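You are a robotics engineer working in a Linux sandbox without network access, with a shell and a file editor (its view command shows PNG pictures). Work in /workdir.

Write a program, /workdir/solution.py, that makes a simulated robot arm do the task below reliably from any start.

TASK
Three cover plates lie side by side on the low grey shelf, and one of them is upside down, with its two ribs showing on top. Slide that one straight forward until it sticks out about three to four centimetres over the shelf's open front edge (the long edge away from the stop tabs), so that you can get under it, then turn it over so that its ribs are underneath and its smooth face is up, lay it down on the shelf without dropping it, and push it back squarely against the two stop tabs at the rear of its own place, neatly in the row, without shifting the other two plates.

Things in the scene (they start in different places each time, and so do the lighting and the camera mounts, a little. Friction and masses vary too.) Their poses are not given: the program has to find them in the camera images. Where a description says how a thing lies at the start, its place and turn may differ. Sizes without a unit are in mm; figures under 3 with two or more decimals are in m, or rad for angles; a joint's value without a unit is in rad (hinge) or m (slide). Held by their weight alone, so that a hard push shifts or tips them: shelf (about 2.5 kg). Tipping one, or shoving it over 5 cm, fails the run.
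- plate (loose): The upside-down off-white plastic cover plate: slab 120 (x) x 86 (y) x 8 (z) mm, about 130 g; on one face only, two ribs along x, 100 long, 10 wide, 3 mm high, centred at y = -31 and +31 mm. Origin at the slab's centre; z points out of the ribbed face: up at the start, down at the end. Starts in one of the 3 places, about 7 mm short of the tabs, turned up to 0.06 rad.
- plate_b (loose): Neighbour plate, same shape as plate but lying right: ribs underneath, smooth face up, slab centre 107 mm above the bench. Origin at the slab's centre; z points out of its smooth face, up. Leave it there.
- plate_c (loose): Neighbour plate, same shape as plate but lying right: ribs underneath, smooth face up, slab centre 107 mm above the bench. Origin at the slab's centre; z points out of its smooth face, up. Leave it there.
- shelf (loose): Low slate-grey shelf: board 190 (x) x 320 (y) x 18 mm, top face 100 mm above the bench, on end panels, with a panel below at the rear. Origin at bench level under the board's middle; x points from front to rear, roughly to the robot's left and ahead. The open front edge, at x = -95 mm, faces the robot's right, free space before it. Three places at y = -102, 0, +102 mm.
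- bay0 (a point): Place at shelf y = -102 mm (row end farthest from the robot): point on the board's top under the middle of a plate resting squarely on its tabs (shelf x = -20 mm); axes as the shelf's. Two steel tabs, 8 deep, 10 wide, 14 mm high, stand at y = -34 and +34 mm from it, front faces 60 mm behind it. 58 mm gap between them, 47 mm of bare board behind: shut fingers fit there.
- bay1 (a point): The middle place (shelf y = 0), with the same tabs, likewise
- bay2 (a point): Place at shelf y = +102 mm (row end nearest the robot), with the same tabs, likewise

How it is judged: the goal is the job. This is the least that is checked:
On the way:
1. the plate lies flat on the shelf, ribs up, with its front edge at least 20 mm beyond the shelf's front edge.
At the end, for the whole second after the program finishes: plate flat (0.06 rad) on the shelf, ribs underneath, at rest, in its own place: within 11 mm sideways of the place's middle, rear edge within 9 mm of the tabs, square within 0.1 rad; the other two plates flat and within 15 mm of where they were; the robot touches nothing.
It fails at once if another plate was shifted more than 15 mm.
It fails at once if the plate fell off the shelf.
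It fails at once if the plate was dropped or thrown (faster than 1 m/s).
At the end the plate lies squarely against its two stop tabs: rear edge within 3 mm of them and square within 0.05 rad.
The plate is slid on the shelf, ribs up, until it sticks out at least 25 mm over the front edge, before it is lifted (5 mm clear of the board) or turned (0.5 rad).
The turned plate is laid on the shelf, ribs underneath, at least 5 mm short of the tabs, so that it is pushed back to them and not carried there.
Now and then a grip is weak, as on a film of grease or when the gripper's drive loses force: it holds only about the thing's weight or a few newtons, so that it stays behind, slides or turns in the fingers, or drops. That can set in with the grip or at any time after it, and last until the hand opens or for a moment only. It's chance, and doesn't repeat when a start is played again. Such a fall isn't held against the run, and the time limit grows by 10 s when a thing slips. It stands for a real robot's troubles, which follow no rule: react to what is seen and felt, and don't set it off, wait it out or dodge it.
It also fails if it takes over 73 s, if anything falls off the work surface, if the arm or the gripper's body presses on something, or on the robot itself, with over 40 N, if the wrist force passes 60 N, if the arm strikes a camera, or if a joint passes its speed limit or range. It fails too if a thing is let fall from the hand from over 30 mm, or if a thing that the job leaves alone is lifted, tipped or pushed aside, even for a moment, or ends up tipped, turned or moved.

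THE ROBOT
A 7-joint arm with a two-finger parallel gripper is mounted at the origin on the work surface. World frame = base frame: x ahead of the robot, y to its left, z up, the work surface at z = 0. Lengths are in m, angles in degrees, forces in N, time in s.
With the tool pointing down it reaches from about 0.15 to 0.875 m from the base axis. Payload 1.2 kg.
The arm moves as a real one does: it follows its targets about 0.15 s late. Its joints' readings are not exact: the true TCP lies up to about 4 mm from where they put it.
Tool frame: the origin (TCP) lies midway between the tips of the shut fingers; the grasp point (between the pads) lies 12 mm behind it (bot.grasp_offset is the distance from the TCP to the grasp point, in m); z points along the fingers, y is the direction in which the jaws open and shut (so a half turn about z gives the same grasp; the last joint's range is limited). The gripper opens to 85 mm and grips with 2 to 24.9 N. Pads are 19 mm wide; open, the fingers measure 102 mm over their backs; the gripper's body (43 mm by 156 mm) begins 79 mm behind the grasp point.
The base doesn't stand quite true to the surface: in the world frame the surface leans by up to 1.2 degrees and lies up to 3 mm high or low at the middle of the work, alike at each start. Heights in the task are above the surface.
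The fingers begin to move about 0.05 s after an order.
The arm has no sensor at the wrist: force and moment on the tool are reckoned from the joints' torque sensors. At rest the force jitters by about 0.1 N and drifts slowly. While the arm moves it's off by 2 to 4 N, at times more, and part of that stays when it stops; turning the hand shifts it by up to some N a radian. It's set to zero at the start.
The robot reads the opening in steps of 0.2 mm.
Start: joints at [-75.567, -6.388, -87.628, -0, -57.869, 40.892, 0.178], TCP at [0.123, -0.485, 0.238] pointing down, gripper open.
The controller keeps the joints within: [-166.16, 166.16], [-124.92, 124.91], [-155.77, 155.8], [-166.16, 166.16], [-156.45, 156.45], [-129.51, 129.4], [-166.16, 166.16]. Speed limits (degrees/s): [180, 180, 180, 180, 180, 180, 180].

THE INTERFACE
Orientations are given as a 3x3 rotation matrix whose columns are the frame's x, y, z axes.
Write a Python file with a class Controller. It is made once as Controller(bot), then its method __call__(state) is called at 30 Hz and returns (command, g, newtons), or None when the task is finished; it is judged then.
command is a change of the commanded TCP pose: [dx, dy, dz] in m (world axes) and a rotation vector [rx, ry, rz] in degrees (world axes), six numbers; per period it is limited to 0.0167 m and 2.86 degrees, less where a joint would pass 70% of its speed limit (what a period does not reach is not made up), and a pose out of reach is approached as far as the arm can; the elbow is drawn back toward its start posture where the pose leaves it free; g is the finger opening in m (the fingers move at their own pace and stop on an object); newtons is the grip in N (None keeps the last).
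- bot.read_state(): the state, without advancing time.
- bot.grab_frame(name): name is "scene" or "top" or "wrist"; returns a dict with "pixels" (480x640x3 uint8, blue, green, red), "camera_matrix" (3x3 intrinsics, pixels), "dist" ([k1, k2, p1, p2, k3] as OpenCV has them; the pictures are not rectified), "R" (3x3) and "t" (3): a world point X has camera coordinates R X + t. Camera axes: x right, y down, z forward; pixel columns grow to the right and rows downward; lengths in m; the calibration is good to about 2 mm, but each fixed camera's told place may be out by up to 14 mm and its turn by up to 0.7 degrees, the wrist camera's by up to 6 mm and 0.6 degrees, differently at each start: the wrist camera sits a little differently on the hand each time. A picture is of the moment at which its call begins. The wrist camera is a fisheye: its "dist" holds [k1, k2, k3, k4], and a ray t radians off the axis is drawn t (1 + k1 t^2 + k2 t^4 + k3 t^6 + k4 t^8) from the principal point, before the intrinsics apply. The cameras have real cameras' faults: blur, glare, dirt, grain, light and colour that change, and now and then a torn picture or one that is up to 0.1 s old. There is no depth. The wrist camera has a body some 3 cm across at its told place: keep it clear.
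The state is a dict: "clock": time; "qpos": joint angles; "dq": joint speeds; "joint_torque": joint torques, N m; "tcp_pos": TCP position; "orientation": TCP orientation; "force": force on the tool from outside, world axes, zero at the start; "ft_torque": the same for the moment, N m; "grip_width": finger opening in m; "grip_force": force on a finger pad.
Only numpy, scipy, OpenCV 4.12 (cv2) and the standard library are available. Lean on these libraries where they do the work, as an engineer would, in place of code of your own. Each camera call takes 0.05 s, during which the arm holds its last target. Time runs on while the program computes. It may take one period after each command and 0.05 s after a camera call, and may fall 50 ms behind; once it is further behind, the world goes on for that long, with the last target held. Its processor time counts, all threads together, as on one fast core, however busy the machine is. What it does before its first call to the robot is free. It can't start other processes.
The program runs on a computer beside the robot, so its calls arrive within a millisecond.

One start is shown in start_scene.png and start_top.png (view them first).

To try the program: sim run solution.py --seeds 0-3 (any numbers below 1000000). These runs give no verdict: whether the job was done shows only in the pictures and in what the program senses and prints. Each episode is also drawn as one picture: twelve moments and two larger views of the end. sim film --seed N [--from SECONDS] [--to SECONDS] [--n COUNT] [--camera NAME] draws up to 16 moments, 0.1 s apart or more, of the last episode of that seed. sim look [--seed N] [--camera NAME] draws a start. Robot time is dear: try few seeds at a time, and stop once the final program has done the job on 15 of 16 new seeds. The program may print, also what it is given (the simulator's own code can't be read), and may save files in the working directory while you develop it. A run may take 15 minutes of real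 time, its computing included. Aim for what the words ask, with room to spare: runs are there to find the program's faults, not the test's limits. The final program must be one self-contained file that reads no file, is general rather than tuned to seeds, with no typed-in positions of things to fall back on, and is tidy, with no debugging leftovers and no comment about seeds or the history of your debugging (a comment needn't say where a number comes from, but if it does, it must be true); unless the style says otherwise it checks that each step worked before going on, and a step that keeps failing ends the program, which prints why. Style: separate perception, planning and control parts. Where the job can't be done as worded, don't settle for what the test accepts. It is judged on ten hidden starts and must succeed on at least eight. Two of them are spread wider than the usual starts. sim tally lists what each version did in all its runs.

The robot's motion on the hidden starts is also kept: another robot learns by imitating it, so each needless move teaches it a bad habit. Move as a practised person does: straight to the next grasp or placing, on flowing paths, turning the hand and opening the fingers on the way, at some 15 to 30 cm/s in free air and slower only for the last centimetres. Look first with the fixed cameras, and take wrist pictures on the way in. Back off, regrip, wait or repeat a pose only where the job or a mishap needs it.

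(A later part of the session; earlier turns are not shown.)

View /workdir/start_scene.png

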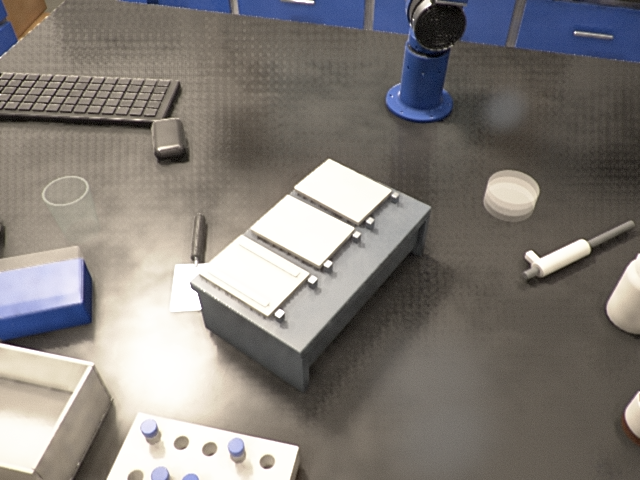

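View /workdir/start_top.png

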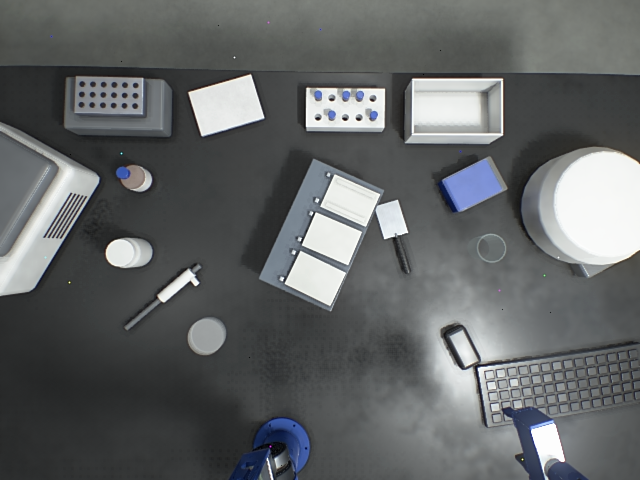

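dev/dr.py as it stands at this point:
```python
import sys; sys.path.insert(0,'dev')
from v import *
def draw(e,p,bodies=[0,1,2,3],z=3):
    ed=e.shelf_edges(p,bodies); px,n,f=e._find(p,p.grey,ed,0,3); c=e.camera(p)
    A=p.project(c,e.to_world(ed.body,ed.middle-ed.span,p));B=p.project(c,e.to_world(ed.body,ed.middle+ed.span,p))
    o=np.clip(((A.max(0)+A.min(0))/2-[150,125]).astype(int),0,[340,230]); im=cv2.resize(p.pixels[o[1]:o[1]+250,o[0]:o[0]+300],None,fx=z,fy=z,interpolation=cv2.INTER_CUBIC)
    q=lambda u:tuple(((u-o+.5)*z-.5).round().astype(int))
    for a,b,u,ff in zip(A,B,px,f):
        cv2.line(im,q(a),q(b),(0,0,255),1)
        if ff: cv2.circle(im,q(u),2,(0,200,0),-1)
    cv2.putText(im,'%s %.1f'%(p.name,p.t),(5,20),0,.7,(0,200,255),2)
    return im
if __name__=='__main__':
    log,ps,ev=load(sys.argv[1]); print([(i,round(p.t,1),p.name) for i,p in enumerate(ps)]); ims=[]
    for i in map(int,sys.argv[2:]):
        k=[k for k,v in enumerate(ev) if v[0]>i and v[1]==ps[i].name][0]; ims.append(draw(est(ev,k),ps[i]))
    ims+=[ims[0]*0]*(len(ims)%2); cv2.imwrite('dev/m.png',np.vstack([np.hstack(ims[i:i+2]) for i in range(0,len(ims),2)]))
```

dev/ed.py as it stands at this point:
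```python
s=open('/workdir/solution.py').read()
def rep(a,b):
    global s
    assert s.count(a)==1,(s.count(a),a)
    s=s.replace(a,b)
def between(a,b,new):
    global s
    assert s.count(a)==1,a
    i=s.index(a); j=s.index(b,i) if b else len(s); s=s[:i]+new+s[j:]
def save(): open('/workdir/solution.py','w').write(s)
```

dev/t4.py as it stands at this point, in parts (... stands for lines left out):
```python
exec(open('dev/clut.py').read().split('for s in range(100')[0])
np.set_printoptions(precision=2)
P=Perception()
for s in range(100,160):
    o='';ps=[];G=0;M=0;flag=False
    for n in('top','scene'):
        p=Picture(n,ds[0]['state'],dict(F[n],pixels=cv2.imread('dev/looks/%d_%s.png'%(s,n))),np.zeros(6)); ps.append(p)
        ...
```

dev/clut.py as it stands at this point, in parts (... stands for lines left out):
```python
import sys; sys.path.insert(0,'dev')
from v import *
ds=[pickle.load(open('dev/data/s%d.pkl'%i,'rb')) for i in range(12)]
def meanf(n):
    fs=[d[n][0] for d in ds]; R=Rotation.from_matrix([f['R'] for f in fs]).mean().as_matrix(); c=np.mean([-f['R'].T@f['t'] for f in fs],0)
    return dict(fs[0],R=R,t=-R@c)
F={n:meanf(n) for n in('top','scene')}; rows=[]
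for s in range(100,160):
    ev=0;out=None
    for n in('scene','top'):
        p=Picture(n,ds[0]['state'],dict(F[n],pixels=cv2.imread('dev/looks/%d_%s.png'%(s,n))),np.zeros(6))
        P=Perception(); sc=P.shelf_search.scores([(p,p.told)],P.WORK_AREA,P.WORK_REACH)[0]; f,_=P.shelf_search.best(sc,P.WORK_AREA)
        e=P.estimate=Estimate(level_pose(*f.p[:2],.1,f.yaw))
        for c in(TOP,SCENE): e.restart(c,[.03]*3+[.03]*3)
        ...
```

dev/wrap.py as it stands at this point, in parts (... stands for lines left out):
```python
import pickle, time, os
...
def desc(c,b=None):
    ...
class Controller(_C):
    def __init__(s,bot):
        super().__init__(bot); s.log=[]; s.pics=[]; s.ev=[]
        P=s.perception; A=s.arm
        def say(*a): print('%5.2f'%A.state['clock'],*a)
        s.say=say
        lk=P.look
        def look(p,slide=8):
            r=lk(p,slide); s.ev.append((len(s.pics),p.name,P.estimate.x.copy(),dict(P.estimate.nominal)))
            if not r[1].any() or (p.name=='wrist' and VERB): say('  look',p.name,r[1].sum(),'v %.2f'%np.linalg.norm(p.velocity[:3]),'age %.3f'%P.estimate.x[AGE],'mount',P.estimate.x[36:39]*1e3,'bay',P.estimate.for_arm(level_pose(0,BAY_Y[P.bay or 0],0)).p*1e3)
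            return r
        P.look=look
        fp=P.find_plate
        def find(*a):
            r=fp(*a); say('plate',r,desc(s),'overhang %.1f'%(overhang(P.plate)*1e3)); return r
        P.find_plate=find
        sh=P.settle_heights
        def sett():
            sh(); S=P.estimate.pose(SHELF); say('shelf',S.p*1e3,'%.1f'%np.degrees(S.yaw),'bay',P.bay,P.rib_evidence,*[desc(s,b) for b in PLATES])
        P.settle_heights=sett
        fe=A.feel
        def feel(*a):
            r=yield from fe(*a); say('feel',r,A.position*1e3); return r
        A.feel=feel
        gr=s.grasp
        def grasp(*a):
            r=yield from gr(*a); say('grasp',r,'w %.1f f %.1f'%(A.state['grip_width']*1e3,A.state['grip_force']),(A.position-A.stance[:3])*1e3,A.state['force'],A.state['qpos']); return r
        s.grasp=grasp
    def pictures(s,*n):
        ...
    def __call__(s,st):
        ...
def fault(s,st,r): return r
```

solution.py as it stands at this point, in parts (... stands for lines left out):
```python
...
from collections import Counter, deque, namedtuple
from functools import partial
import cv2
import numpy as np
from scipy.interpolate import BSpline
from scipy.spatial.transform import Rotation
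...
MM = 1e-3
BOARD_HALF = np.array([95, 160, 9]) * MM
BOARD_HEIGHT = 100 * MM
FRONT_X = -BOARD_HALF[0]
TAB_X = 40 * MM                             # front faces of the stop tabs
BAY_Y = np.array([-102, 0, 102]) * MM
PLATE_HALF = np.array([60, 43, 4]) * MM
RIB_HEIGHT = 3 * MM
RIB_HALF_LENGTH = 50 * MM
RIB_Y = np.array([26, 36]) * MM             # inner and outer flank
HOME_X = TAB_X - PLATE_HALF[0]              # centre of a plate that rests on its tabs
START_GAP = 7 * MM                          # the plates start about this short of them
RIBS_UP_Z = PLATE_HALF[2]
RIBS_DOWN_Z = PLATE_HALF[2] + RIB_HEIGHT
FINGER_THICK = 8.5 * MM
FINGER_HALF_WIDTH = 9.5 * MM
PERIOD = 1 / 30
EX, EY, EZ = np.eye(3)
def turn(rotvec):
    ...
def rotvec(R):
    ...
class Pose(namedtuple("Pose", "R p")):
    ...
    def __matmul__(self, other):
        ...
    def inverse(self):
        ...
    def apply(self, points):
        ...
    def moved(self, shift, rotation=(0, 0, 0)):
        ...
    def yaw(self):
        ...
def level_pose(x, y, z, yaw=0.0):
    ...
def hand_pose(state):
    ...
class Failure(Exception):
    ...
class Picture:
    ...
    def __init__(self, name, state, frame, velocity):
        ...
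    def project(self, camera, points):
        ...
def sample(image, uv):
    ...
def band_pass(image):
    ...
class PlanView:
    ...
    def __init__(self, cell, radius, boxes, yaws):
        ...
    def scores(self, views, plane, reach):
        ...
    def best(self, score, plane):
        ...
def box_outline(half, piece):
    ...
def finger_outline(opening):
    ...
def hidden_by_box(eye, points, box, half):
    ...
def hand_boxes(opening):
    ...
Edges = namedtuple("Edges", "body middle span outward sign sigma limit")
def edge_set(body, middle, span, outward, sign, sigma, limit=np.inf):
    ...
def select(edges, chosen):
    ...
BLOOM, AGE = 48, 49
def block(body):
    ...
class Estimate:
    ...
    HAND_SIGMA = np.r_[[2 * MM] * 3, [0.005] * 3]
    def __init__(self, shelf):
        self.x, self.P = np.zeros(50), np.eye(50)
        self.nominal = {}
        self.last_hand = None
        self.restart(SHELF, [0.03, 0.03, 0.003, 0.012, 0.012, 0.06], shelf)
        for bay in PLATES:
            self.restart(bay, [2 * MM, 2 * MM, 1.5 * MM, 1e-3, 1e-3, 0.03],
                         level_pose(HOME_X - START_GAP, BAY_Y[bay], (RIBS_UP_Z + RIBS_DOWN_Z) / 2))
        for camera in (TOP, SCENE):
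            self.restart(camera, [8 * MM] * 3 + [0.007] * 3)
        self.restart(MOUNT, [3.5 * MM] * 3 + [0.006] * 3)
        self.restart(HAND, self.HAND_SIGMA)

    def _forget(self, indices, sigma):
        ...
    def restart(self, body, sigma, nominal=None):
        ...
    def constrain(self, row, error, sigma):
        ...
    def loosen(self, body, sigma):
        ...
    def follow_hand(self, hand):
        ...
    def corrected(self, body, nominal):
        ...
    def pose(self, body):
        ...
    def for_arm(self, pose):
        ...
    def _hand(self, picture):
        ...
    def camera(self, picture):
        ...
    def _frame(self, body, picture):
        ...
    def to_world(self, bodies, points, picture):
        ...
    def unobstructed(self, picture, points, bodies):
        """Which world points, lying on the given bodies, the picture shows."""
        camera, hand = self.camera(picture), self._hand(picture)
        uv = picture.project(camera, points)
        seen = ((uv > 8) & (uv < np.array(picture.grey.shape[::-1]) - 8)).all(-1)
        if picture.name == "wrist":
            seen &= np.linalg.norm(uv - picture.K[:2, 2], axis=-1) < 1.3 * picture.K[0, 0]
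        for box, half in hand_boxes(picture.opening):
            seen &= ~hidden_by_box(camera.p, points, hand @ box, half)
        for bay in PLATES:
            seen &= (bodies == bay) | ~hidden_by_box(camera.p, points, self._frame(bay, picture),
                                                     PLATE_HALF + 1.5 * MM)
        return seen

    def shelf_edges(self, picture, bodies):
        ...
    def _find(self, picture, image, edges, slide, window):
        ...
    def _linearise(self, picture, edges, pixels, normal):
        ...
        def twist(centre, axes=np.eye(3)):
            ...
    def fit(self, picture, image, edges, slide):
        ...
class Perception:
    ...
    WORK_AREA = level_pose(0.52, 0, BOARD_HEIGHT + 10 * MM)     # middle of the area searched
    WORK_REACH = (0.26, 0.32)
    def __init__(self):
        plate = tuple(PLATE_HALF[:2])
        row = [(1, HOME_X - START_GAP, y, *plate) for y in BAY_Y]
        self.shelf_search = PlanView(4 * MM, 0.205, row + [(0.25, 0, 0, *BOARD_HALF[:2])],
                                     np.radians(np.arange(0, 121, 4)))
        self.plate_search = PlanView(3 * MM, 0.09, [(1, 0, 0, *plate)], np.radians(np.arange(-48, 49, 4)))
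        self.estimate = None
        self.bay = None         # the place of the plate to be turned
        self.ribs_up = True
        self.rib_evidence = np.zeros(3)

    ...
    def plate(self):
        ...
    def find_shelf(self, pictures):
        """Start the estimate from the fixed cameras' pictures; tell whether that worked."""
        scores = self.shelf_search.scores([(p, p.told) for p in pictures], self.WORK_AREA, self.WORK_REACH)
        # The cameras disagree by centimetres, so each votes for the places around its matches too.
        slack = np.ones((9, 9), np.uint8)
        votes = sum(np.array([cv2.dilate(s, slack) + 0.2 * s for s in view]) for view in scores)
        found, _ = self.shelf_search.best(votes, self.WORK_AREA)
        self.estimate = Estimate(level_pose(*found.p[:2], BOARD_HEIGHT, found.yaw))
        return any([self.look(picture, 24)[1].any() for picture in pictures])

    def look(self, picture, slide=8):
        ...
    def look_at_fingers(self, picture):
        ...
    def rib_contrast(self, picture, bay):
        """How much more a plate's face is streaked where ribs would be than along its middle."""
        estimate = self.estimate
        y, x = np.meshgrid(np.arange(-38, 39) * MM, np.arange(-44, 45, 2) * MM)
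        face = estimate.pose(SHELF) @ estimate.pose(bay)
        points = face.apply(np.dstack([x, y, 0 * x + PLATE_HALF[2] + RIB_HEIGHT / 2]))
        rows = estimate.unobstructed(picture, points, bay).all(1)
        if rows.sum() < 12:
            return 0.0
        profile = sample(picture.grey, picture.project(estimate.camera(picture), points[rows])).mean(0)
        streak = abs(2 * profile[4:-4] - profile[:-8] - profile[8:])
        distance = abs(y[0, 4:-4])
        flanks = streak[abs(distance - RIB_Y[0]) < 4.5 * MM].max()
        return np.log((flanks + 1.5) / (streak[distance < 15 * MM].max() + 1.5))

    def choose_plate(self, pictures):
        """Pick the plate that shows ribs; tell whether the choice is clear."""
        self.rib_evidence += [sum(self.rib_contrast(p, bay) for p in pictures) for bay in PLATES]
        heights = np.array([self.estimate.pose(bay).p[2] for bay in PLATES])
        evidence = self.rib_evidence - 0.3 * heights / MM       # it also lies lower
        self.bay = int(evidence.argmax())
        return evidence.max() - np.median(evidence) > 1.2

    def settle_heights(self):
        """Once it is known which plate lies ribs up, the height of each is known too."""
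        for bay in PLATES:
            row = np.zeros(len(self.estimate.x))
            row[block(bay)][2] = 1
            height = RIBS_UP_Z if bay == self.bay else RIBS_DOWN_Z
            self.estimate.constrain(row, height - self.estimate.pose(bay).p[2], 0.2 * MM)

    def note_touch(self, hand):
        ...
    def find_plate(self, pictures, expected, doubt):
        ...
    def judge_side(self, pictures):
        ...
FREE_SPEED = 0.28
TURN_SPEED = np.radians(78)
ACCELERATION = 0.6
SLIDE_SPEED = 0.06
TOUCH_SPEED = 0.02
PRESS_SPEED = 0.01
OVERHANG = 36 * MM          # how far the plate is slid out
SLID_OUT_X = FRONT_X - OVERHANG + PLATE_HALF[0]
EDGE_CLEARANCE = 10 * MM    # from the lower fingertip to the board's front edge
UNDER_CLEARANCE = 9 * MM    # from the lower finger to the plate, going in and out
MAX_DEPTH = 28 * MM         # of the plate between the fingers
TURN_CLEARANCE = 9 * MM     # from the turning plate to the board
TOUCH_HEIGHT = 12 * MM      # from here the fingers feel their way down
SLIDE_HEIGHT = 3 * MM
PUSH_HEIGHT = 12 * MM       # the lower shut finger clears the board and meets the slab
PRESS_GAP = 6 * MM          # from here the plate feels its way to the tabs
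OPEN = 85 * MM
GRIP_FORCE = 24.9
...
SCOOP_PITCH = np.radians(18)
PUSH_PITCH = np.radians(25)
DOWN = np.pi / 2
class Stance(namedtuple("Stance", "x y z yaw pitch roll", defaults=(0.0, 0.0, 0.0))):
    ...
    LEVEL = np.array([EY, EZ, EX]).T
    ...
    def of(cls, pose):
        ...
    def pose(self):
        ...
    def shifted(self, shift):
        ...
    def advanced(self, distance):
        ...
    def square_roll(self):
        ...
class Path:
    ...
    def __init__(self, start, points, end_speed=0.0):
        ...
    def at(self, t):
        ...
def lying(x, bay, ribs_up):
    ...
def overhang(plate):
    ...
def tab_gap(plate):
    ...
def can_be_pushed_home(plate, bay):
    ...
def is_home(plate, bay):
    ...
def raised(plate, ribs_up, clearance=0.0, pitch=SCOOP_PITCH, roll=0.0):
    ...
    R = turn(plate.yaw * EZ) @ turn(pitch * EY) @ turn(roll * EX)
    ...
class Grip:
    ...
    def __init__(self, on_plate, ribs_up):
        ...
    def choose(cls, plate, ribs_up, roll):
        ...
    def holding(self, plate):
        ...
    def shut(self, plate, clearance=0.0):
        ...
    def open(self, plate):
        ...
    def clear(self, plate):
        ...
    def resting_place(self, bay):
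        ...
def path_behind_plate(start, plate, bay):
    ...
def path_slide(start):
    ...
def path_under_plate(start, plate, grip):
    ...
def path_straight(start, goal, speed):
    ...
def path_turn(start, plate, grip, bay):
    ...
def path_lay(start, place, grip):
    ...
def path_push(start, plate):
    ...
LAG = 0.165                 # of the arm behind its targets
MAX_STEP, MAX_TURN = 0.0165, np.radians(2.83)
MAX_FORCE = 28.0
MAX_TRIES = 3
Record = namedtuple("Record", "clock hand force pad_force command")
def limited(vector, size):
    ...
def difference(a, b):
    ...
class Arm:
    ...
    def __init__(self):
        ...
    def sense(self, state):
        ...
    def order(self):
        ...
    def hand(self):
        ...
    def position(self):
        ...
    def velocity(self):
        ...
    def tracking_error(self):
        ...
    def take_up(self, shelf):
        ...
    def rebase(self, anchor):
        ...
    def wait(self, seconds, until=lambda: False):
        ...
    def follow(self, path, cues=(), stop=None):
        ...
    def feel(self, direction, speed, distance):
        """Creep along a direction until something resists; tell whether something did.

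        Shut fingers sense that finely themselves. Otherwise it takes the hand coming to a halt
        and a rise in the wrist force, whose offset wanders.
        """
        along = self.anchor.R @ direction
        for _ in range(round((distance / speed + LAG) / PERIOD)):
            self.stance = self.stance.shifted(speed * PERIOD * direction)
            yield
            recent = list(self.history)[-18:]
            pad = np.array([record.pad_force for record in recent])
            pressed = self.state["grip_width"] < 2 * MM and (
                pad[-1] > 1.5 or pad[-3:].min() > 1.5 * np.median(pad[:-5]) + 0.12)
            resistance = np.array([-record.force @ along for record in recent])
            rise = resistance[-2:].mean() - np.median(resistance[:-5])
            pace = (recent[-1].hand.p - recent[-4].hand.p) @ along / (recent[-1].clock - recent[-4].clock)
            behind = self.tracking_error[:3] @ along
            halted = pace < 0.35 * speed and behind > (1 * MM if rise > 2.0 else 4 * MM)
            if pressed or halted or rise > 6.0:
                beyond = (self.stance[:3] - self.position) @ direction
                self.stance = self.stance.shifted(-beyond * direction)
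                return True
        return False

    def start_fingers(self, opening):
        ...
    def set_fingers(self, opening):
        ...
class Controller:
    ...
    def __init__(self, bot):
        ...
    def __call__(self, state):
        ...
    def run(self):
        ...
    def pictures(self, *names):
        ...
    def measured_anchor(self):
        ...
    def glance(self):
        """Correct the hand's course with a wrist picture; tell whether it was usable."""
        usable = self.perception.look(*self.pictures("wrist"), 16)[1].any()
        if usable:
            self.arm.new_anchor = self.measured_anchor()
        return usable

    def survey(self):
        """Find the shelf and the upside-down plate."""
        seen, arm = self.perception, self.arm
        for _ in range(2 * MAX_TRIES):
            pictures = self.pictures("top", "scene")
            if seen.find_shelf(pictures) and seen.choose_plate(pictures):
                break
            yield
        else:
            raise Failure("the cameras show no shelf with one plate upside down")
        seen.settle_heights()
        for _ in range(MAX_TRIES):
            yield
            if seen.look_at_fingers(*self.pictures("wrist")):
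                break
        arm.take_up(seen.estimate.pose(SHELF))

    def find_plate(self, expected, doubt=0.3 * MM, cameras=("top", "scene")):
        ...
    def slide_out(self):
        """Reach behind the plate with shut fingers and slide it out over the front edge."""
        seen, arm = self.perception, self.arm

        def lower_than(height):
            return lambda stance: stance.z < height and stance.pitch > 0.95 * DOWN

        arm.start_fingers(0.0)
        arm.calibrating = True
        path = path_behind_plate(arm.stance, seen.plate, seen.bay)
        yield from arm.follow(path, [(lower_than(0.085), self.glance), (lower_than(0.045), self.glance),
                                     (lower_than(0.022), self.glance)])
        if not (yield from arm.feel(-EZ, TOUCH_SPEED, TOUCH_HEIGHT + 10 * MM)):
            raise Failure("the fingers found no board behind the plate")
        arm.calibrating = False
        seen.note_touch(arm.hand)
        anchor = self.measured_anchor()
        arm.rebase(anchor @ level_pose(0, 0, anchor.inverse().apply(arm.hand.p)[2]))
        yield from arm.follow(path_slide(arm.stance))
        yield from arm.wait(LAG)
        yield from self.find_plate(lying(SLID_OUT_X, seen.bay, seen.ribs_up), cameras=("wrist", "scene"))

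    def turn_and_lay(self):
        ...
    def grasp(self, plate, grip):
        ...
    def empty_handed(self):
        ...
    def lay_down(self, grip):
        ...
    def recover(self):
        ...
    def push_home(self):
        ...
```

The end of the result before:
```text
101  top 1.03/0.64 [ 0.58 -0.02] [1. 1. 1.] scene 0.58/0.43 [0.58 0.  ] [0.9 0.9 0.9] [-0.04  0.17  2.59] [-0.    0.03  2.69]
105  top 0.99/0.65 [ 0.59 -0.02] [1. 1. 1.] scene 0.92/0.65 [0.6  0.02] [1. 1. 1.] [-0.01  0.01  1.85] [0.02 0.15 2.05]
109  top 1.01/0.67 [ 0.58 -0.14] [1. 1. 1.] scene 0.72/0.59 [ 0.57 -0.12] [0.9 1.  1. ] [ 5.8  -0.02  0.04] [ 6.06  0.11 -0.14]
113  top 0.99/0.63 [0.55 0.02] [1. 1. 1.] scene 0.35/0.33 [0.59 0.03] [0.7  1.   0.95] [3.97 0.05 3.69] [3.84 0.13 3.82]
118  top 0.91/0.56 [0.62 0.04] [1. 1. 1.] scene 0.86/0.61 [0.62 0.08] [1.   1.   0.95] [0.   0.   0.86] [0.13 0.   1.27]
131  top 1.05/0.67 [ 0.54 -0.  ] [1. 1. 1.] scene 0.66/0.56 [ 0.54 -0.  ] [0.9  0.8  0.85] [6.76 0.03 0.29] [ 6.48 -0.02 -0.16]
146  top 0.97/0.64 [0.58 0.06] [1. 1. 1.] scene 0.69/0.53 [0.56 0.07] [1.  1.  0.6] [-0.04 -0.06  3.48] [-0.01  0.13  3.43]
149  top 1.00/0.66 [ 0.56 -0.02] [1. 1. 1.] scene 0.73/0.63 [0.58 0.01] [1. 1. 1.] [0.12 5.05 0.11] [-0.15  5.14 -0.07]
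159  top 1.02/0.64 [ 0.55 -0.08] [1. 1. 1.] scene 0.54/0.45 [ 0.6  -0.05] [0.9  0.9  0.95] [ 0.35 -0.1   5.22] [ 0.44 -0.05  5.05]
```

```bash
cd /workdir; cat > dev/t5.py <<'E'
exec(open('dev/clut.py').read().split('for s in range(100')[0])
from dr import draw
P=Perception();ims=[]
for n in('top','scene'):
    p=Picture(n,ds[0]['state'],dict(F[n],pixels=cv2.imread('dev/looks/113_%s.png'%n)),np.zeros(6));p.t=0
    sc=P.shelf_search.scores([(p,p.told)],P.WORK_AREA,P.WORK_REACH)[0]; f,m=P.shelf_search.best(sc,P.WORK_AREA)
    e=P.estimate=Estimate(level_pose(*f.p[:2],.1,f.yaw))
    for c in(TOP,SCENE): e.restart(c,[.03]*3+[.03]*3)
    P.look(p,10);P.look(p,4);print([P.rib_contrast(p,b) for b in PLATES],np.degrees(f.yaw));ims.append(draw(e,p))
cv2.imwrite('dev/m.png',np.hstack(ims))
E
python3 dev/t5.py
```

View /workdir/dev/m.png

```text
[np.float32(-0.0828835), np.float32(0.006201311), np.float32(2.639496)] 72.0
[np.float32(4.048821), np.float32(0.04806461), np.float32(1.0477716)] 68.0
```

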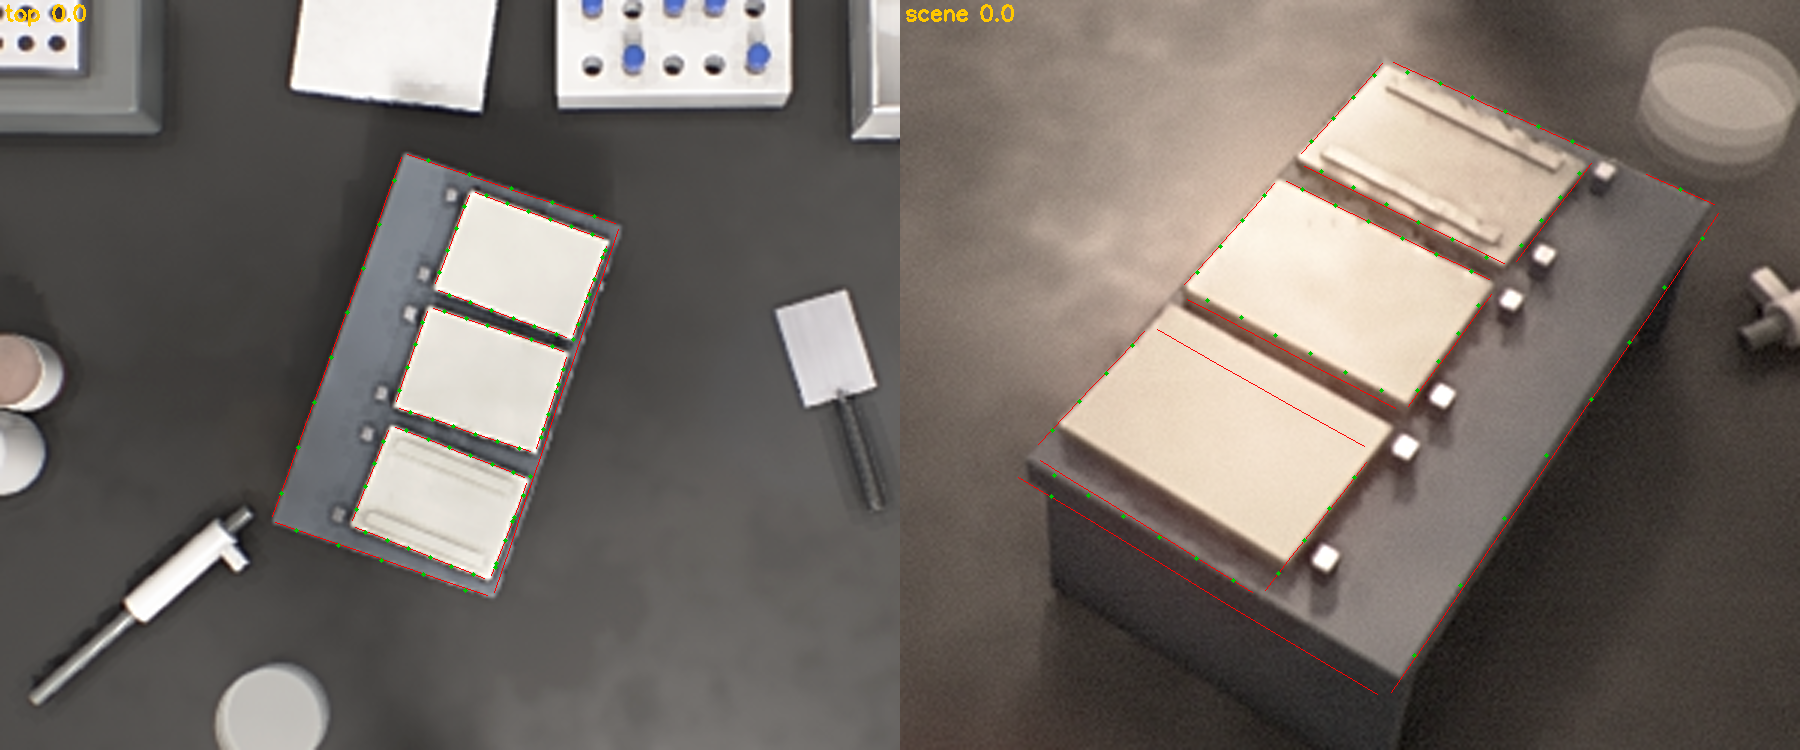

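```bash
cd /workdir/dev; python3 - <<'E'
from ed import *
rep('''"""Start the estimate from the fixed cameras' pictures; tell whether that worked."""''','''"""Start the estimate from the fixed cameras' pictures; return how many were usable."""''')
rep('''        return any([self.look(picture, 24)[1].any() for picture in pictures])
''','''        fits = [self.look(picture, 24) for picture in pictures]
        for bay in PLATES:
            sharp = [p for p, (bodies, fitted) in zip(pictures, fits) if fitted[bodies == bay].sum() >= 15]
            # The upside-down plate shows ribs, and its slab lies lower.
            self.evidence[bay] += (sum(self.rib_contrast(p, bay) for p in sharp)
                                   - 0.25 * self.estimate.pose(bay).p[2] / MM)
        return sum(fitted.any() for _, fitted in fits)
''')
rep("        self.rib_evidence = np.zeros(3)\n","        self.evidence = np.zeros(3)     # per place, that it holds that plate\n")
rep("        self.bay = None         # the place","        self.bay = None                 # the place")
between('    def choose_plate','        for bay in PLATES:\n            row','''    def choose_plate(self):
        """Pick the upside-down plate if the evidence is clear, which fixes each plate's height."""
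        if self.evidence.max() - np.median(self.evidence) < 1.3:
            return False
        self.bay = int(self.evidence.argmax())
''')
rep('''.p[2], 0.2 * MM)
''','''.p[2], 0.2 * MM)
        return True
''')
rep("profile = sample(picture.grey, picture.project(estimate.camera(picture), points[rows])).mean(0)","least_glared = picture.pixels.min(axis=2).astype(np.float32)\n        profile = sample(least_glared, picture.project(estimate.camera(picture), points[rows])).mean(0)")
between('        for _ in range(2 * MAX_TRIES):','        for _ in range(MAX_TRIES):\n            yield\n','''        for cameras_needed in [2] * MAX_TRIES + [1] * MAX_TRIES:
            if seen.find_shelf(self.pictures("top", "scene")) >= cameras_needed and seen.choose_plate():
                break
            yield
        else:
            raise Failure("the cameras show no shelf with one plate upside down")
''')
rep('self.pictures("wrist"), 16)','self.pictures("wrist"), 22)')
rep('''        """Creep along a direction until something resists; tell whether something did.

        Shut fingers sense that finely themselves. Otherwise it takes the hand coming to a halt
        and a rise in the wrist force, whose offset wanders.
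''','''        """Creep along a direction with shut fingers until something resists; tell whether it did.

        The fingers sense far less than the few newtons that would shift the shelf. The wrist
        force, whose offset wanders, and the hand coming to a halt back that up.
''')
rep('''            pressed = self.state["grip_width"] < 2 * MM and (
                pad[-1] > 1.5 or pad[-3:].min() > 1.5 * np.median(pad[:-5]) + 0.12)
''','''            pressed = pad[-1] > 1.2 or pad[-3:].min() > max(np.median(pad[:-5]) + 0.12, 0.27)
''')
rep('''        if not (yield from arm.feel(-EZ, TOUCH_SPEED, TOUCH_HEIGHT + 10 * MM)):
            raise Failure("the fingers found no board behind the plate")
        arm.calibrating = False
''','''        touched = yield from arm.feel(-EZ, TOUCH_SPEED, TOUCH_HEIGHT + 10 * MM)
        arm.calibrating = False
        if not touched or arm.stance.z > 2 * PLATE_HALF[2]:
            print("The fingers did not find the board behind the plate.")
            return
''')
save()
E
cd ..; python3 - <<'E'
s=open('dev/wrap.py').read()
s=s.replace("sh=P.settle_heights","sh=P.choose_plate").replace("sh(); S=","r=sh()\n            if not r: say('unclear',P.evidence); return r\n            S=").replace("P.rib_evidence,*[desc(s,b) for b in PLATES])","P.evidence-P.evidence.min(),*[desc(s,b) for b in PLATES]); return r").replace("P.settle_heights=","P.choose_plate=")
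open('dev/wrap.py','w').write(s)
E
sed -n '445,2000p' solution.py; awk 'length>110' solution.py | wc -l
```

```text
            return np.zeros(len(fitted), bool)
        self.P = np.linalg.inv(total)
        return fitted


class Perception:
    """Answers the task's questions about shelf and plates."""

    WORK_AREA = level_pose(0.52, 0, BOARD_HEIGHT + 10 * MM)     # middle of the area searched
    WORK_REACH = (0.26, 0.32)

    def __init__(self):
        plate = tuple(PLATE_HALF[:2])
        row = [(1, HOME_X - START_GAP, y, *plate) for y in BAY_Y]
        self.shelf_search = PlanView(4 * MM, 0.205, row + [(0.25, 0, 0, *BOARD_HALF[:2])],
                                     np.radians(np.arange(0, 121, 4)))
        self.plate_search = PlanView(3 * MM, 0.09, [(1, 0, 0, *plate)], np.radians(np.arange(-48, 49, 4)))
        self.estimate = None
        self.bay = None                 # the place of the plate to be turned
        self.ribs_up = True
        self.evidence = np.zeros(3)     # per place, that it holds that plate

    @property
    def plate(self):
        return self.estimate.pose(self.bay)

    def find_shelf(self, pictures):
        """Start the estimate from the fixed cameras' pictures; return how many were usable."""
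        scores = self.shelf_search.scores([(p, p.told) for p in pictures], self.WORK_AREA, self.WORK_REACH)
        # The cameras disagree by centimetres, so each votes for the places around its matches too.
        slack = np.ones((9, 9), np.uint8)
        votes = sum(np.array([cv2.dilate(s, slack) + 0.2 * s for s in view]) for view in scores)
        found, _ = self.shelf_search.best(votes, self.WORK_AREA)
        self.estimate = Estimate(level_pose(*found.p[:2], BOARD_HEIGHT, found.yaw))
        fits = [self.look(picture, 24) for picture in pictures]
        for bay in PLATES:
            sharp = [p for p, (bodies, fitted) in zip(pictures, fits) if fitted[bodies == bay].sum() >= 15]
            # The upside-down plate shows ribs, and its slab lies lower.
            self.evidence[bay] += (sum(self.rib_contrast(p, bay) for p in sharp)
                                   - 0.25 * self.estimate.pose(bay).p[2] / MM)
        return sum(fitted.any() for _, fitted in fits)

    def look(self, picture, slide=8):
        """Refine the estimate with a picture; return per edge piece its body and whether it fitted."""
        estimate = self.estimate
        if picture.name == "wrist":
            estimate.follow_hand(picture.hand)
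        edges = estimate.shelf_edges(picture, [*PLATES, SHELF])
        return edges.body, estimate.fit(picture, picture.grey, edges, slide)

    def look_at_fingers(self, picture):
        """Find how the wrist camera sits on the hand from where it shows the blue fingertips."""
        edges = edge_set(HAND, *finger_outline(picture.opening), 1, 0.9)
        not_blue = 2 * picture.pixels[..., 2].astype(np.float32) - picture.pixels[..., 0]
        return self.estimate.fit(picture, not_blue, edges, 10).any()

    def rib_contrast(self, picture, bay):
        """How much more a plate's face is streaked where ribs would be than along its middle."""
        estimate = self.estimate
        y, x = np.meshgrid(np.arange(-38, 39) * MM, np.arange(-44, 45, 2) * MM)
        face = estimate.pose(SHELF) @ estimate.pose(bay)
        points = face.apply(np.dstack([x, y, 0 * x + PLATE_HALF[2] + RIB_HEIGHT / 2]))
        rows = estimate.unobstructed(picture, points, bay).all(1)
        if rows.sum() < 12:
            return 0.0
        least_glared = picture.pixels.min(axis=2).astype(np.float32)
        profile = sample(least_glared, picture.project(estimate.camera(picture), points[rows])).mean(0)
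        streak = abs(2 * profile[4:-4] - profile[:-8] - profile[8:])
        distance = abs(y[0, 4:-4])
        flanks = streak[abs(distance - RIB_Y[0]) < 4.5 * MM].max()
        return np.log((flanks + 1.5) / (streak[distance < 15 * MM].max() + 1.5))

    def choose_plate(self):
        """Pick the upside-down plate if the evidence is clear, which fixes each plate's height."""
        if self.evidence.max() - np.median(self.evidence) < 1.3:
            return False
        self.bay = int(self.evidence.argmax())
        for bay in PLATES:
            row = np.zeros(len(self.estimate.x))
            row[block(bay)][2] = 1
            height = RIBS_UP_Z if bay == self.bay else RIBS_DOWN_Z
            self.estimate.constrain(row, height - self.estimate.pose(bay).p[2], 0.2 * MM)
        return True

    def note_touch(self, hand):
        """The fingertips touch the board with the joints reading this pose."""
        estimate = self.estimate
        estimate.follow_hand(hand)
        shelf = estimate.pose(SHELF)
        up, lever = shelf.R[:, 2], estimate.corrected(HAND, hand).p - shelf.p
        row = np.zeros(len(estimate.x))
        row[block(HAND)][:3] = up
        row[block(SHELF)] = np.r_[-up, np.cross(up, lever)]
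        estimate.constrain(row, -up @ lever, 0.7 * MM)

    def find_plate(self, pictures, expected, doubt):
        """Find the moved plate in the plane of its expected pose; tell whether that worked.

        doubt: how far out of that plane it may be.
        """
        estimate = self.estimate
        views = [(p, estimate.camera(p)) for p in pictures]
        face = estimate.pose(SHELF) @ expected @ level_pose(0, 0, PLATE_HALF[2] / 2)
        score = self.plate_search.scores(views, face, (0.045, 0.045)).sum(0)
        estimate.restart(self.bay, [3 * MM, 3 * MM, doubt, 10 * doubt, 10 * doubt, 0.04],
                         self.plate_search.best(score, expected)[0])
        estimate.loosen(SHELF, [0.7 * MM, 0.7 * MM, 0, 0, 0, 0.002])
        fits = [fitted[bodies == self.bay] for bodies, fitted in (self.look(p, 3) for p in pictures)]
        spread = np.sqrt(np.diag(estimate.P)[block(self.bay)][:2])
        return spread.max() < 2 * MM and any(fit.sum() >= max(7, 0.55 * len(fit)) for fit in fits)

    def judge_side(self, pictures):
        self.ribs_up = sum(self.rib_contrast(p, self.bay) for p in pictures) > 1.5


# ------------------------------------------------------------------------------------------------
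# Planning
# ------------------------------------------------------------------------------------------------

FREE_SPEED = 0.28
TURN_SPEED = np.radians(78)
ACCELERATION = 0.6
SLIDE_SPEED = 0.06
TOUCH_SPEED = 0.02
PRESS_SPEED = 0.01

OVERHANG = 36 * MM          # how far the plate is slid out
SLID_OUT_X = FRONT_X - OVERHANG + PLATE_HALF[0]
EDGE_CLEARANCE = 10 * MM    # from the lower fingertip to the board's front edge
UNDER_CLEARANCE = 9 * MM    # from the lower finger to the plate, going in and out
MAX_DEPTH = 28 * MM         # of the plate between the fingers
TURN_CLEARANCE = 9 * MM     # from the turning plate to the board
TOUCH_HEIGHT = 12 * MM      # from here the fingers feel their way down
SLIDE_HEIGHT = 3 * MM
PUSH_HEIGHT = 12 * MM       # the lower shut finger clears the board and meets the slab
PRESS_GAP = 6 * MM          # from here the plate feels its way to the tabs
OPEN = 85 * MM
GRIP_FORCE = 24.9

# A level hand would sweep its body 26 mm above the bench, where other things stand. Tipped down,
# it stays some 75 mm up; the lower finger then scoops up the plate's front as the fingers shut.
SCOOP_PITCH = np.radians(18)
PUSH_PITCH = np.radians(25)
DOWN = np.pi / 2


class Stance(namedtuple("Stance", "x y z yaw pitch roll", defaults=(0.0, 0.0, 0.0))):
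    """The hand's pose in the shelf frame.

    With all angles zero the fingers point to the rear, one above the other, with the wrist camera
    toward the row's far end. Pitch tips them down. Roll runs from 0 to pi with the camera passing
    underneath, which is the half turn that the last joint's range allows.
    """

    LEVEL = np.array([EY, EZ, EX]).T

    @classmethod
    def of(cls, pose):
        yaw, pitch, roll = Rotation.from_matrix(pose.R @ cls.LEVEL.T).as_euler("ZYX")
        return cls(*pose.p, yaw, pitch, (roll + np.pi / 2) % (2 * np.pi) - np.pi / 2)

    @property
    def pose(self):
        R = turn(self.yaw * EZ) @ turn(self.pitch * EY) @ turn(self.roll * EX) @ self.LEVEL
        return Pose(R, np.array(self[:3]))

    def shifted(self, shift):
        return Stance(*np.add(self[:3], shift), *self[3:])

    def advanced(self, distance):
        return self.shifted(distance * self.pose.R[:, 2])

    @property
    def square_roll(self):
        return np.pi * (self.roll > np.pi / 2)


class Path:
    """A B-spline from a stance past (stance, speed limit) control points, with its timing."""

    def __init__(self, start, points, end_speed=0.0):
        control = np.array([[*start, points[0][1]]] + [[*stance, speed] for stance, speed in points])
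        degree = min(3, len(control) - 1)
        knots = np.r_[[0] * degree, np.linspace(0, 1, len(control) - degree + 1), [1] * degree]
        curve = BSpline(knots, control, degree)(np.linspace(0, 1, 200))
        self.stances, self.end = curve[:, :6], Stance(*control[-1, :6])

        lever = FREE_SPEED / TURN_SPEED         # counts turning as travel
        steps = np.diff(self.stances, axis=0) * np.repeat([1, lever], 3)
        travel, turning = (np.linalg.norm(part, axis=1) + 1e-9 for part in np.hsplit(steps, 2))
        length = np.hypot(travel, turning)
        limit = length * np.minimum(curve[1:, 6] / travel, FREE_SPEED / turning)
        bend = np.linalg.norm(np.diff(steps / length[:, None], axis=0), axis=1) / length[1:] + 1e-9
        speed = np.r_[0, np.minimum(limit[:-1], np.sqrt(2 * ACCELERATION / bend)), end_speed]
        gain = 2 * ACCELERATION * np.r_[0, np.cumsum(length)]
        speed = np.sqrt(np.minimum(np.minimum.accumulate(speed ** 2 - gain) + gain,
                                   np.minimum.accumulate((speed ** 2 + gain)[::-1])[::-1] - gain).clip(0))
        self.times = np.r_[0, np.cumsum(2 * length / (speed[1:] + speed[:-1]))]
        self.duration = self.times[-1]

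    def at(self, t):
        return Stance(*(np.interp(t, self.times, column) for column in self.stances.T))


def lying(x, bay, ribs_up):
    """A plate lying square on the board, in line with a place."""
    return level_pose(x, BAY_Y[bay], RIBS_UP_Z if ribs_up else RIBS_DOWN_Z)


def overhang(plate):
    return FRONT_X - plate.apply(-PLATE_HALF[0] * EX)[0]


def tab_gap(plate):
    return HOME_X - plate.p[0]


def can_be_pushed_home(plate, bay):
    return abs(plate.p[1] - BAY_Y[bay]) < (7.5 if tab_gap(plate) < PRESS_GAP else 5.5) * MM and abs(plate.yaw) < 0.1


def is_home(plate, bay):
    return can_be_pushed_home(plate, bay) and tab_gap(plate) < 2.8 * MM and abs(plate.yaw) < 0.035


def raised(plate, ribs_up, clearance=0.0, pitch=SCOOP_PITCH, roll=0.0):
    """A lying plate with its front raised, rolled, and its lowest corner this far above the board."""
    rib = [RIB_HALF_LENGTH, RIB_Y[1], RIBS_DOWN_Z if ribs_up else -RIBS_DOWN_Z]
    corners = np.array([[x, side * y, z] for x, y, z in (PLATE_HALF, PLATE_HALF * [1, 1, -1], rib)
                        for side in (-1, 1)])
    R = turn(plate.yaw * EZ) @ turn(pitch * EY) @ turn(roll * EX)
    x, y, _ = plate.apply((1 - np.cos(pitch)) * PLATE_HALF[0] * EX)
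    return Pose(R, np.array([x, y, clearance - (corners @ R[2]).min()]))


class Grip:
    """How the hand holds the plate, and the stances that follow from it."""

    def __init__(self, on_plate, ribs_up):
        """on_plate: the hand's stance in the plate's frame, whose z points up while it lies."""
        self.on_plate = on_plate._replace(z=0, pitch=0, roll=on_plate.square_roll)
        self.ribs_up = ribs_up
        self.depth = on_plate.x + PLATE_HALF[0]
        self.corner_lead = FINGER_HALF_WIDTH * abs(np.sin(on_plate.yaw))

    @classmethod
    def choose(cls, plate, ribs_up, roll):
        """The middle of the front edge. The hand follows a skewed plate only half way round."""
        room = overhang(plate) - EDGE_CLEARANCE - FINGER_HALF_WIDTH * abs(np.sin(plate.yaw / 2))
        depth = min(room / np.cos(SCOOP_PITCH), MAX_DEPTH)
        return cls(Stance(depth - PLATE_HALF[0], 0, 0, -plate.yaw / 2, 0, roll), ribs_up)

    def holding(self, plate):
        return Stance.of(plate @ self.on_plate.pose)

    def shut(self, plate, clearance=0.0):
        """Holding the lying plate scooped up, with its rear end on the board or this far above."""
        return self.holding(raised(plate, self.ribs_up, clearance))

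    def open(self, plate):
        """With the fingers wide open and the lower one under the lying plate."""
        edge, scooped = -PLATE_HALF * [1, 0, 1], raised(plate, self.ribs_up)
        pad = scooped.apply(edge - (OPEN / 2 - PLATE_HALF[2]) * EZ)
        return self.shut(plate).shifted(plate.apply(edge) - UNDER_CLEARANCE * EZ - pad)

    def clear(self, plate):
        """Drawn back from there until the fingers can shut in front of the plate."""
        swing = OPEN / 2 * np.tan(SCOOP_PITCH)
        return self.open(plate).advanced(-self.depth - swing - 2 * self.corner_lead - 10 * MM)

    def resting_place(self, bay):
        """Where to lay the plate so that the lower finger clears the board's edge."""
        reach = self.depth * np.cos(SCOOP_PITCH) + self.corner_lead + EDGE_CLEARANCE
        return lying(FRONT_X - min(reach, OVERHANG + 5 * MM) + PLATE_HALF[0], bay, self.ribs_up)


def path_behind_plate(start, plate, bay):
    """To shut fingers pointing down, just above the board behind the plate."""
    y = np.clip(plate.p[1], BAY_Y[bay] - 14 * MM, BAY_Y[bay] + 14 * MM)
    rear = plate.p[0] + PLATE_HALF[0] / np.cos(plate.yaw) + FINGER_HALF_WIDTH * abs(np.tan(plate.yaw))
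    goal = Stance(rear + FINGER_THICK + 8 * MM, y, TOUCH_HEIGHT, pitch=DOWN)
    points = []
    if start.pitch < DOWN / 2:
        above = start._replace(z=0.09)
        points = [(above, 0.15), (above._replace(roll=0, yaw=0, pitch=DOWN / 3), FREE_SPEED)]
    elif start.z < 0.05:
        points = [(start._replace(z=0.05), 0.1)]
    points += [(goal._replace(z=0.10), FREE_SPEED), (goal._replace(z=0.055), 0.16),
               (goal._replace(z=0.03), 0.07), (goal, 0.03)]
    return Path(start, points, end_speed=TOUCH_SPEED)


def path_slide(start):
    """From behind the plate straight forward, until it sticks out."""
    level = start._replace(z=SLIDE_HEIGHT)
    goal = level._replace(x=SLID_OUT_X + PLATE_HALF[0] + FINGER_THICK)
    points = [level.shifted(3 * MM * EZ), level.shifted(-4 * MM * EX), goal]
    return Path(start, [(point, SLIDE_SPEED) for point in points])


def path_under_plate(start, plate, grip):
    """To open fingers, one above and one below the plate's front edge."""
    goal, before = grip.open(plate), grip.clear(plate)
    points = []
    if start.pitch > DOWN / 2:
        points = [(start._replace(z=0.045), 0.16),
                  (before._replace(x=(start.x + before.x) / 2, z=0.085, pitch=0.62 * DOWN), FREE_SPEED),
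                  (before._replace(z=0.07, pitch=0.3 * DOWN), 0.2)]
    return Path(start, points + [(before, 0.12), (goal.advanced(-grip.depth), 0.08), (goal, 0.05)])


def path_straight(start, goal, speed):
    return Path(start, [(goal, speed)])
< truncated lines 314-354 >
...l
# ------------------------------------------------------------------------------------------------

LAG = 0.165                 # of the arm behind its targets
MAX_STEP, MAX_TURN = 0.0165, np.radians(2.83)
MAX_FORCE = 28.0
MAX_TRIES = 3

Record = namedtuple("Record", "clock hand force pad_force command")


def limited(vector, size):
    return vector * min(1.0, size / (np.linalg.norm(vector) + 1e-12))


def difference(a, b):
    return np.r_[a.p - b.p, rotvec(a.R @ b.R.T)]


class Arm:
    """Moves the hand in the shelf frame. Its motions are generators that yield once a period."""

    def __init__(self):
        self.state = None
        self.history = deque(maxlen=30)
        self.command = None         # the first reading plus all changes commanded since
        self.offset = np.zeros(6)   # from there to the pose the robot's controller really aims at,
        self.calibrating = False    # which is learnt while this is set
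        self.stance = None          # the pose wanted, in the shelf frame
        self.anchor = None          # the shelf frame in use, which glides to ...
        self.new_anchor = None      # ... the one last measured
        self.opening = OPEN

    def sense(self, state):
        self.state = state
        if self.command is None:
            self.command = hand_pose(state)
        self.history.append(Record(state["clock"], hand_pose(state), np.asarray(state["force"]),
                                   state["grip_force"], self.command))

    def order(self):
        shift, rotation = np.zeros(3), np.zeros(3)
        if self.stance is not None:
            if self.calibrating:
                self.offset -= 0.12 * self.tracking_error
            self.anchor = self.anchor.moved(limited(0.3 * (self.new_anchor.p - self.anchor.p), 2 * MM),
                                            0.3 * rotvec(self.new_anchor.R @ self.anchor.R.T))
            target = (self.anchor @ self.stance.pose).moved(-self.offset[:3], -self.offset[3:])
            shift = limited(target.p - self.command.p, MAX_STEP)
            rotation = limited(rotvec(target.R @ self.command.R.T), MAX_TURN)
            self.command = self.command.moved(shift, rotation)
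        return np.r_[shift, np.degrees(rotation)], self.opening, GRIP_FORCE

    @property
    def hand(self):
        return self.history[-1].hand

    @property
    def position(self):
        """Where the hand is in the shelf frame, by the joints' readings."""
        return self.anchor.inverse().apply(self.hand.p)

    @property
    def velocity(self):
        if len(self.history) < 3:
            return np.zeros(6)
        old, new = self.history[-3], self.history[-1]
        return difference(new.hand, old.hand) / (new.clock - old.clock)

    @property
    def tracking_error(self):
        """Shift and turn from the hand to where its targets should have brought it by now."""
        clocks = [record.clock for record in self.history]
        index = np.interp(clocks[-1] - LAG + PERIOD, clocks, range(len(clocks)))
        k = max(min(int(index), len(clocks) - 2), 0)
        before, after = (difference(self.history[i].command, self.hand) for i in (k, k + 1))
        return before + (index - k) * (after - before) + self.offset

    def take_up(self, shelf):
        """Start working in the shelf frame, from rest with the hand pointing down."""
        self.anchor, self.new_anchor = level_pose(*shelf.p, shelf.yaw), shelf
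        local = self.anchor.inverse() @ self.hand
        self.stance = Stance(*local.p, np.arctan2(-local.R[0, 0], local.R[1, 0]), DOWN)

    def rebase(self, anchor):
        """Switch to another anchor at once, leaving the hand where it is."""
        p = anchor.inverse().apply(self.anchor.apply(np.array(self.stance[:3])))
        self.stance = Stance(*p, *self.stance[3:])
        self.anchor = self.new_anchor = anchor

    def wait(self, seconds, until=lambda: False):
        end = self.state["clock"] + seconds
        while self.state["clock"] < end and not until():
            yield

    def follow(self, path, cues=(), stop=None):
        """Follow a path to its end, or until stop() is true.

        cues: (condition on the stance, action) pairs, taken in their order. An action that
        returns false gets a second go.
        """
        cues, second_go = deque(cues), False
        for t in np.arange(PERIOD, path.duration + PERIOD, PERIOD):
            if np.linalg.norm(self.state["force"]) > MAX_FORCE:
                raise Failure("the hand ran into something")
            if stop is not None and stop():
                return
            if cues and cues[0][0](self.stance):
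                second_go = not cues[0][1]() and not second_go
                if not second_go:
                    cues.popleft()
            self.stance = path.at(t)
            yield

    def feel(self, direction, speed, distance):
        """Creep along a direction with shut fingers until something resists; tell whether it did.

        The fingers sense far less than the few newtons that would shift the shelf. The wrist
        force, whose offset wanders, and the hand coming to a halt back that up.
        """
        along = self.anchor.R @ direction
        for _ in range(round((distance / speed + LAG) / PERIOD)):
            self.stance = self.stance.shifted(speed * PERIOD * direction)
            yield
            recent = list(self.history)[-18:]
            pad = np.array([record.pad_force for record in recent])
            pressed = pad[-1] > 1.2 or pad[-3:].min() > max(np.median(pad[:-5]) + 0.12, 0.27)
            resistance = np.array([-record.force @ along for record in recent])
            rise = resistance[-2:].mean() - np.median(resistance[:-5])
            pace = (recent[-1].hand.p - recent[-4].hand.p) @ along / (recent[-1].clock - recent[-4].clock)
            behind = self.tracking_error[:3] @ along
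            halted = pace < 0.35 * speed and behind > (1 * MM if rise > 2.0 else 4 * MM)
            if pressed or halted or rise > 6.0:
                beyond = (self.stance[:3] - self.position) @ direction
                self.stance = self.stance.shifted(-beyond * direction)
                return True
        return False

    def start_fingers(self, opening):
        """Open or shut the fingers while the hand moves on."""
        self.opening = opening
        return True

    def set_fingers(self, opening):
        """Open or shut the fingers and wait until they stand still."""
        if opening != self.opening:
            self.opening = opening
            yield from self.wait(0.12)
        for _ in range(40):
            before = self.state["grip_width"]
            yield
            if abs(self.state["grip_width"] - before) < 0.3 * MM:
                break


class Controller:
    """Looks at how the plate lies, and takes the step that this calls for, until it is home."""

    def __init__(self, bot):
        self.bot = bot
        self.perception = Perception()
        self.arm = Arm()
        self.job = self.run()

    def __call__(self, state):
        self.arm.sense(state)
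        try:
            next(self.job)
        except StopIteration:
            return None
        except Failure as failure:
            print(f"Giving up: {failure}.")
            return None
        return self.arm.order()

    def run(self):
        seen = self.perception
        yield from self.survey()
        tries = Counter()
        while not (tries["push_home"] and is_home(seen.plate, seen.bay)):
            if not seen.ribs_up and can_be_pushed_home(seen.plate, seen.bay):
                step = self.push_home
            elif overhang(seen.plate) >= (29 if seen.ribs_up else 24) * MM:
                step = self.turn_and_lay
            else:
                step = self.slide_out
            tries[step.__name__] += 1
            if tries[step.__name__] > MAX_TRIES:
                raise Failure(f"the step {step.__name__} did not work in {MAX_TRIES} tries")
            yield from step()
        print("Done: the plate lies smooth face up against its tabs.")

    # Looking

    def pictures(self, *names):
        return [Picture(name, self.bot.read_state(), self.bot.grab_frame(name), self.arm.velocity)
                for name in names]

    def measured_anchor(self):
        pose = self.arm.stance.pose
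        return self.perception.estimate.for_arm(pose) @ pose.inverse()

    def glance(self):
        """Correct the hand's course with a wrist picture; tell whether it was usable."""
        usable = self.perception.look(*self.pictures("wrist"), 22)[1].any()
        if usable:
            self.arm.new_anchor = self.measured_anchor()
        return usable

    def survey(self):
        """Find the shelf and the upside-down plate."""
        seen, arm = self.perception, self.arm
        for cameras_needed in [2] * MAX_TRIES + [1] * MAX_TRIES:
            if seen.find_shelf(self.pictures("top", "scene")) >= cameras_needed and seen.choose_plate():
                break
            yield
        else:
            raise Failure("the cameras show no shelf with one plate upside down")
        for _ in range(MAX_TRIES):
            yield
            if seen.look_at_fingers(*self.pictures("wrist")):
                break
        arm.take_up(seen.estimate.pose(SHELF))

    def find_plate(self, expected, doubt=0.3 * MM, cameras=("top", "scene")):
        """Find the plate after moving it; return the pictures that showed it."""
        for _ in range(MAX_TRIES + 1):
            pictures = self.pictures(*cameras)
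            if self.perception.find_plate(pictures, expected, doubt):
                return pictures
            doubt = min(2 * doubt, 5 * MM)
            yield from self.arm.wait(0.1)
        raise Failure("the plate is not to be seen near its place")

    # Steps

    def slide_out(self):
        """Reach behind the plate with shut fingers and slide it out over the front edge."""
        seen, arm = self.perception, self.arm

        def lower_than(height):
            return lambda stance: stance.z < height and stance.pitch > 0.95 * DOWN

        arm.start_fingers(0.0)
        arm.calibrating = True
        path = path_behind_plate(arm.stance, seen.plate, seen.bay)
        yield from arm.follow(path, [(lower_than(0.085), self.glance), (lower_than(0.045), self.glance),
                                     (lower_than(0.022), self.glance)])
        touched = yield from arm.feel(-EZ, TOUCH_SPEED, TOUCH_HEIGHT + 10 * MM)
        arm.calibrating = False
        if not touched or arm.stance.z > 2 * PLATE_HALF[2]:
            print("The fingers did not find the board behind the plate.")
            return
        seen.note_touch(arm.hand)
        anchor = self.measured_anchor()
        arm.rebase(anchor @ level_pose(0, 0, anchor.inverse().apply(arm.hand.p)[2]))
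        yield from arm.follow(path_slide(arm.stance))
        yield from arm.wait(LAG)
        yield from self.find_plate(lying(SLID_OUT_X, seen.bay, seen.ribs_up), cameras=("wrist", "scene"))

    def turn_and_lay(self):
        """Grasp the plate, turn it over if its ribs are up, and lay it down in line with its place."""
        seen, arm = self.perception, self.arm
        plate = seen.plate
        grip = Grip.choose(plate, seen.ribs_up, arm.stance.square_roll)
        yield from self.grasp(plate, grip)
        if seen.ribs_up:
            path = path_turn(arm.stance, plate, grip, seen.bay)
            plate = lying(SLID_OUT_X, seen.bay, False)
        else:
            path = path_straight(arm.stance, grip.shut(plate, TURN_CLEARANCE), 0.08)
        yield from arm.follow(path, stop=self.empty_handed)
        yield from arm.wait(LAG)
        if self.empty_handed():
            yield from self.recover()
            return
        seen.ribs_up = False
        yield from self.find_plate(raised(plate, False, TURN_CLEARANCE), 2 * MM)
        yield from self.lay_down(Grip(Stance.of(seen.plate.inverse() @ arm.stance.pose), False))

    def grasp(self, plate, grip):
        """Get the lower finger under the overhang and shut the fingers; regrip if that is weak."""
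        arm = self.arm
        if arm.stance.pitch > DOWN / 2:
            cues = [(lambda stance: stance.z > 0.035, partial(arm.start_fingers, OPEN)),
                    (lambda stance: stance.pitch < 0.27 * DOWN, self.glance)]
        else:
            cues = []
            yield from arm.set_fingers(OPEN)
        yield from arm.follow(path_under_plate(arm.stance, plate, grip), cues)
        arm.start_fingers(0.0)
        yield from arm.follow(path_straight(arm.stance, grip.shut(plate, 1 * MM), 0.04))
        yield from arm.set_fingers(0.0)
        for _ in range(MAX_TRIES - 1):
            if self.empty_handed() or arm.state["grip_force"] > GRIP_FORCE / 2:
                break
            print("The grip is weak; gripping again.")
            yield from arm.set_fingers(OPEN / 3)
            yield from arm.set_fingers(0.0)

    def empty_handed(self):
        return self.arm.state["grip_width"] < PLATE_HALF[2]

    def lay_down(self, grip):
        """Set the plate's rear end down, lower its front on the opening finger, and draw back."""
        arm = self.arm
        place = grip.resting_place(self.perception.bay)
        yield from arm.follow(path_lay(arm.stance, place, grip))
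        yield from arm.wait(LAG - 0.05)
        if self.empty_handed():
            yield from self.recover()
            return
        arm.start_fingers(OPEN)
        yield from arm.follow(path_straight(arm.stance, grip.open(place), 0.04))
        yield from arm.wait(1.0, lambda: arm.state["grip_width"] > 0.75 * OPEN)
        clear = grip.clear(place)
        yield from arm.follow(path_straight(arm.stance, clear, 0.16),
                              [(lambda stance: stance.x < clear.x + 6 * MM, partial(arm.start_fingers, 0.0))])
        yield from self.find_plate(place)

    def recover(self):
        """The plate is not between the fingers: draw back and see where and how it lies."""
        seen, arm = self.perception, self.arm
        print("The plate is not in the fingers; looking for it.")
        yield from arm.follow(path_straight(arm.stance, arm.stance.advanced(-0.06), 0.15))
        yield from arm.wait(LAG)
        seen.judge_side((yield from self.find_plate(lying(SLID_OUT_X, seen.bay, False), 3 * MM)))
        yield from self.find_plate(lying(SLID_OUT_X, seen.bay, seen.ribs_up), 1 * MM)

    def push_home(self):
        """Push the plate by its front edge with shut fingers until the tabs stop it."""
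        seen, arm = self.perception, self.arm
        yield from arm.wait(1.0, lambda: arm.state["grip_width"] < 0.75 * OPEN)     # shut on arrival
        yield from arm.follow(path_push(arm.stance, seen.plate))
        yield from arm.feel(EX, PRESS_SPEED, PRESS_GAP + 7 * MM)
        yield from arm.follow(path_straight(arm.stance, arm.stance.advanced(-0.045), 0.15))
        yield from self.find_plate(lying(HOME_X, seen.bay, False))
1
```

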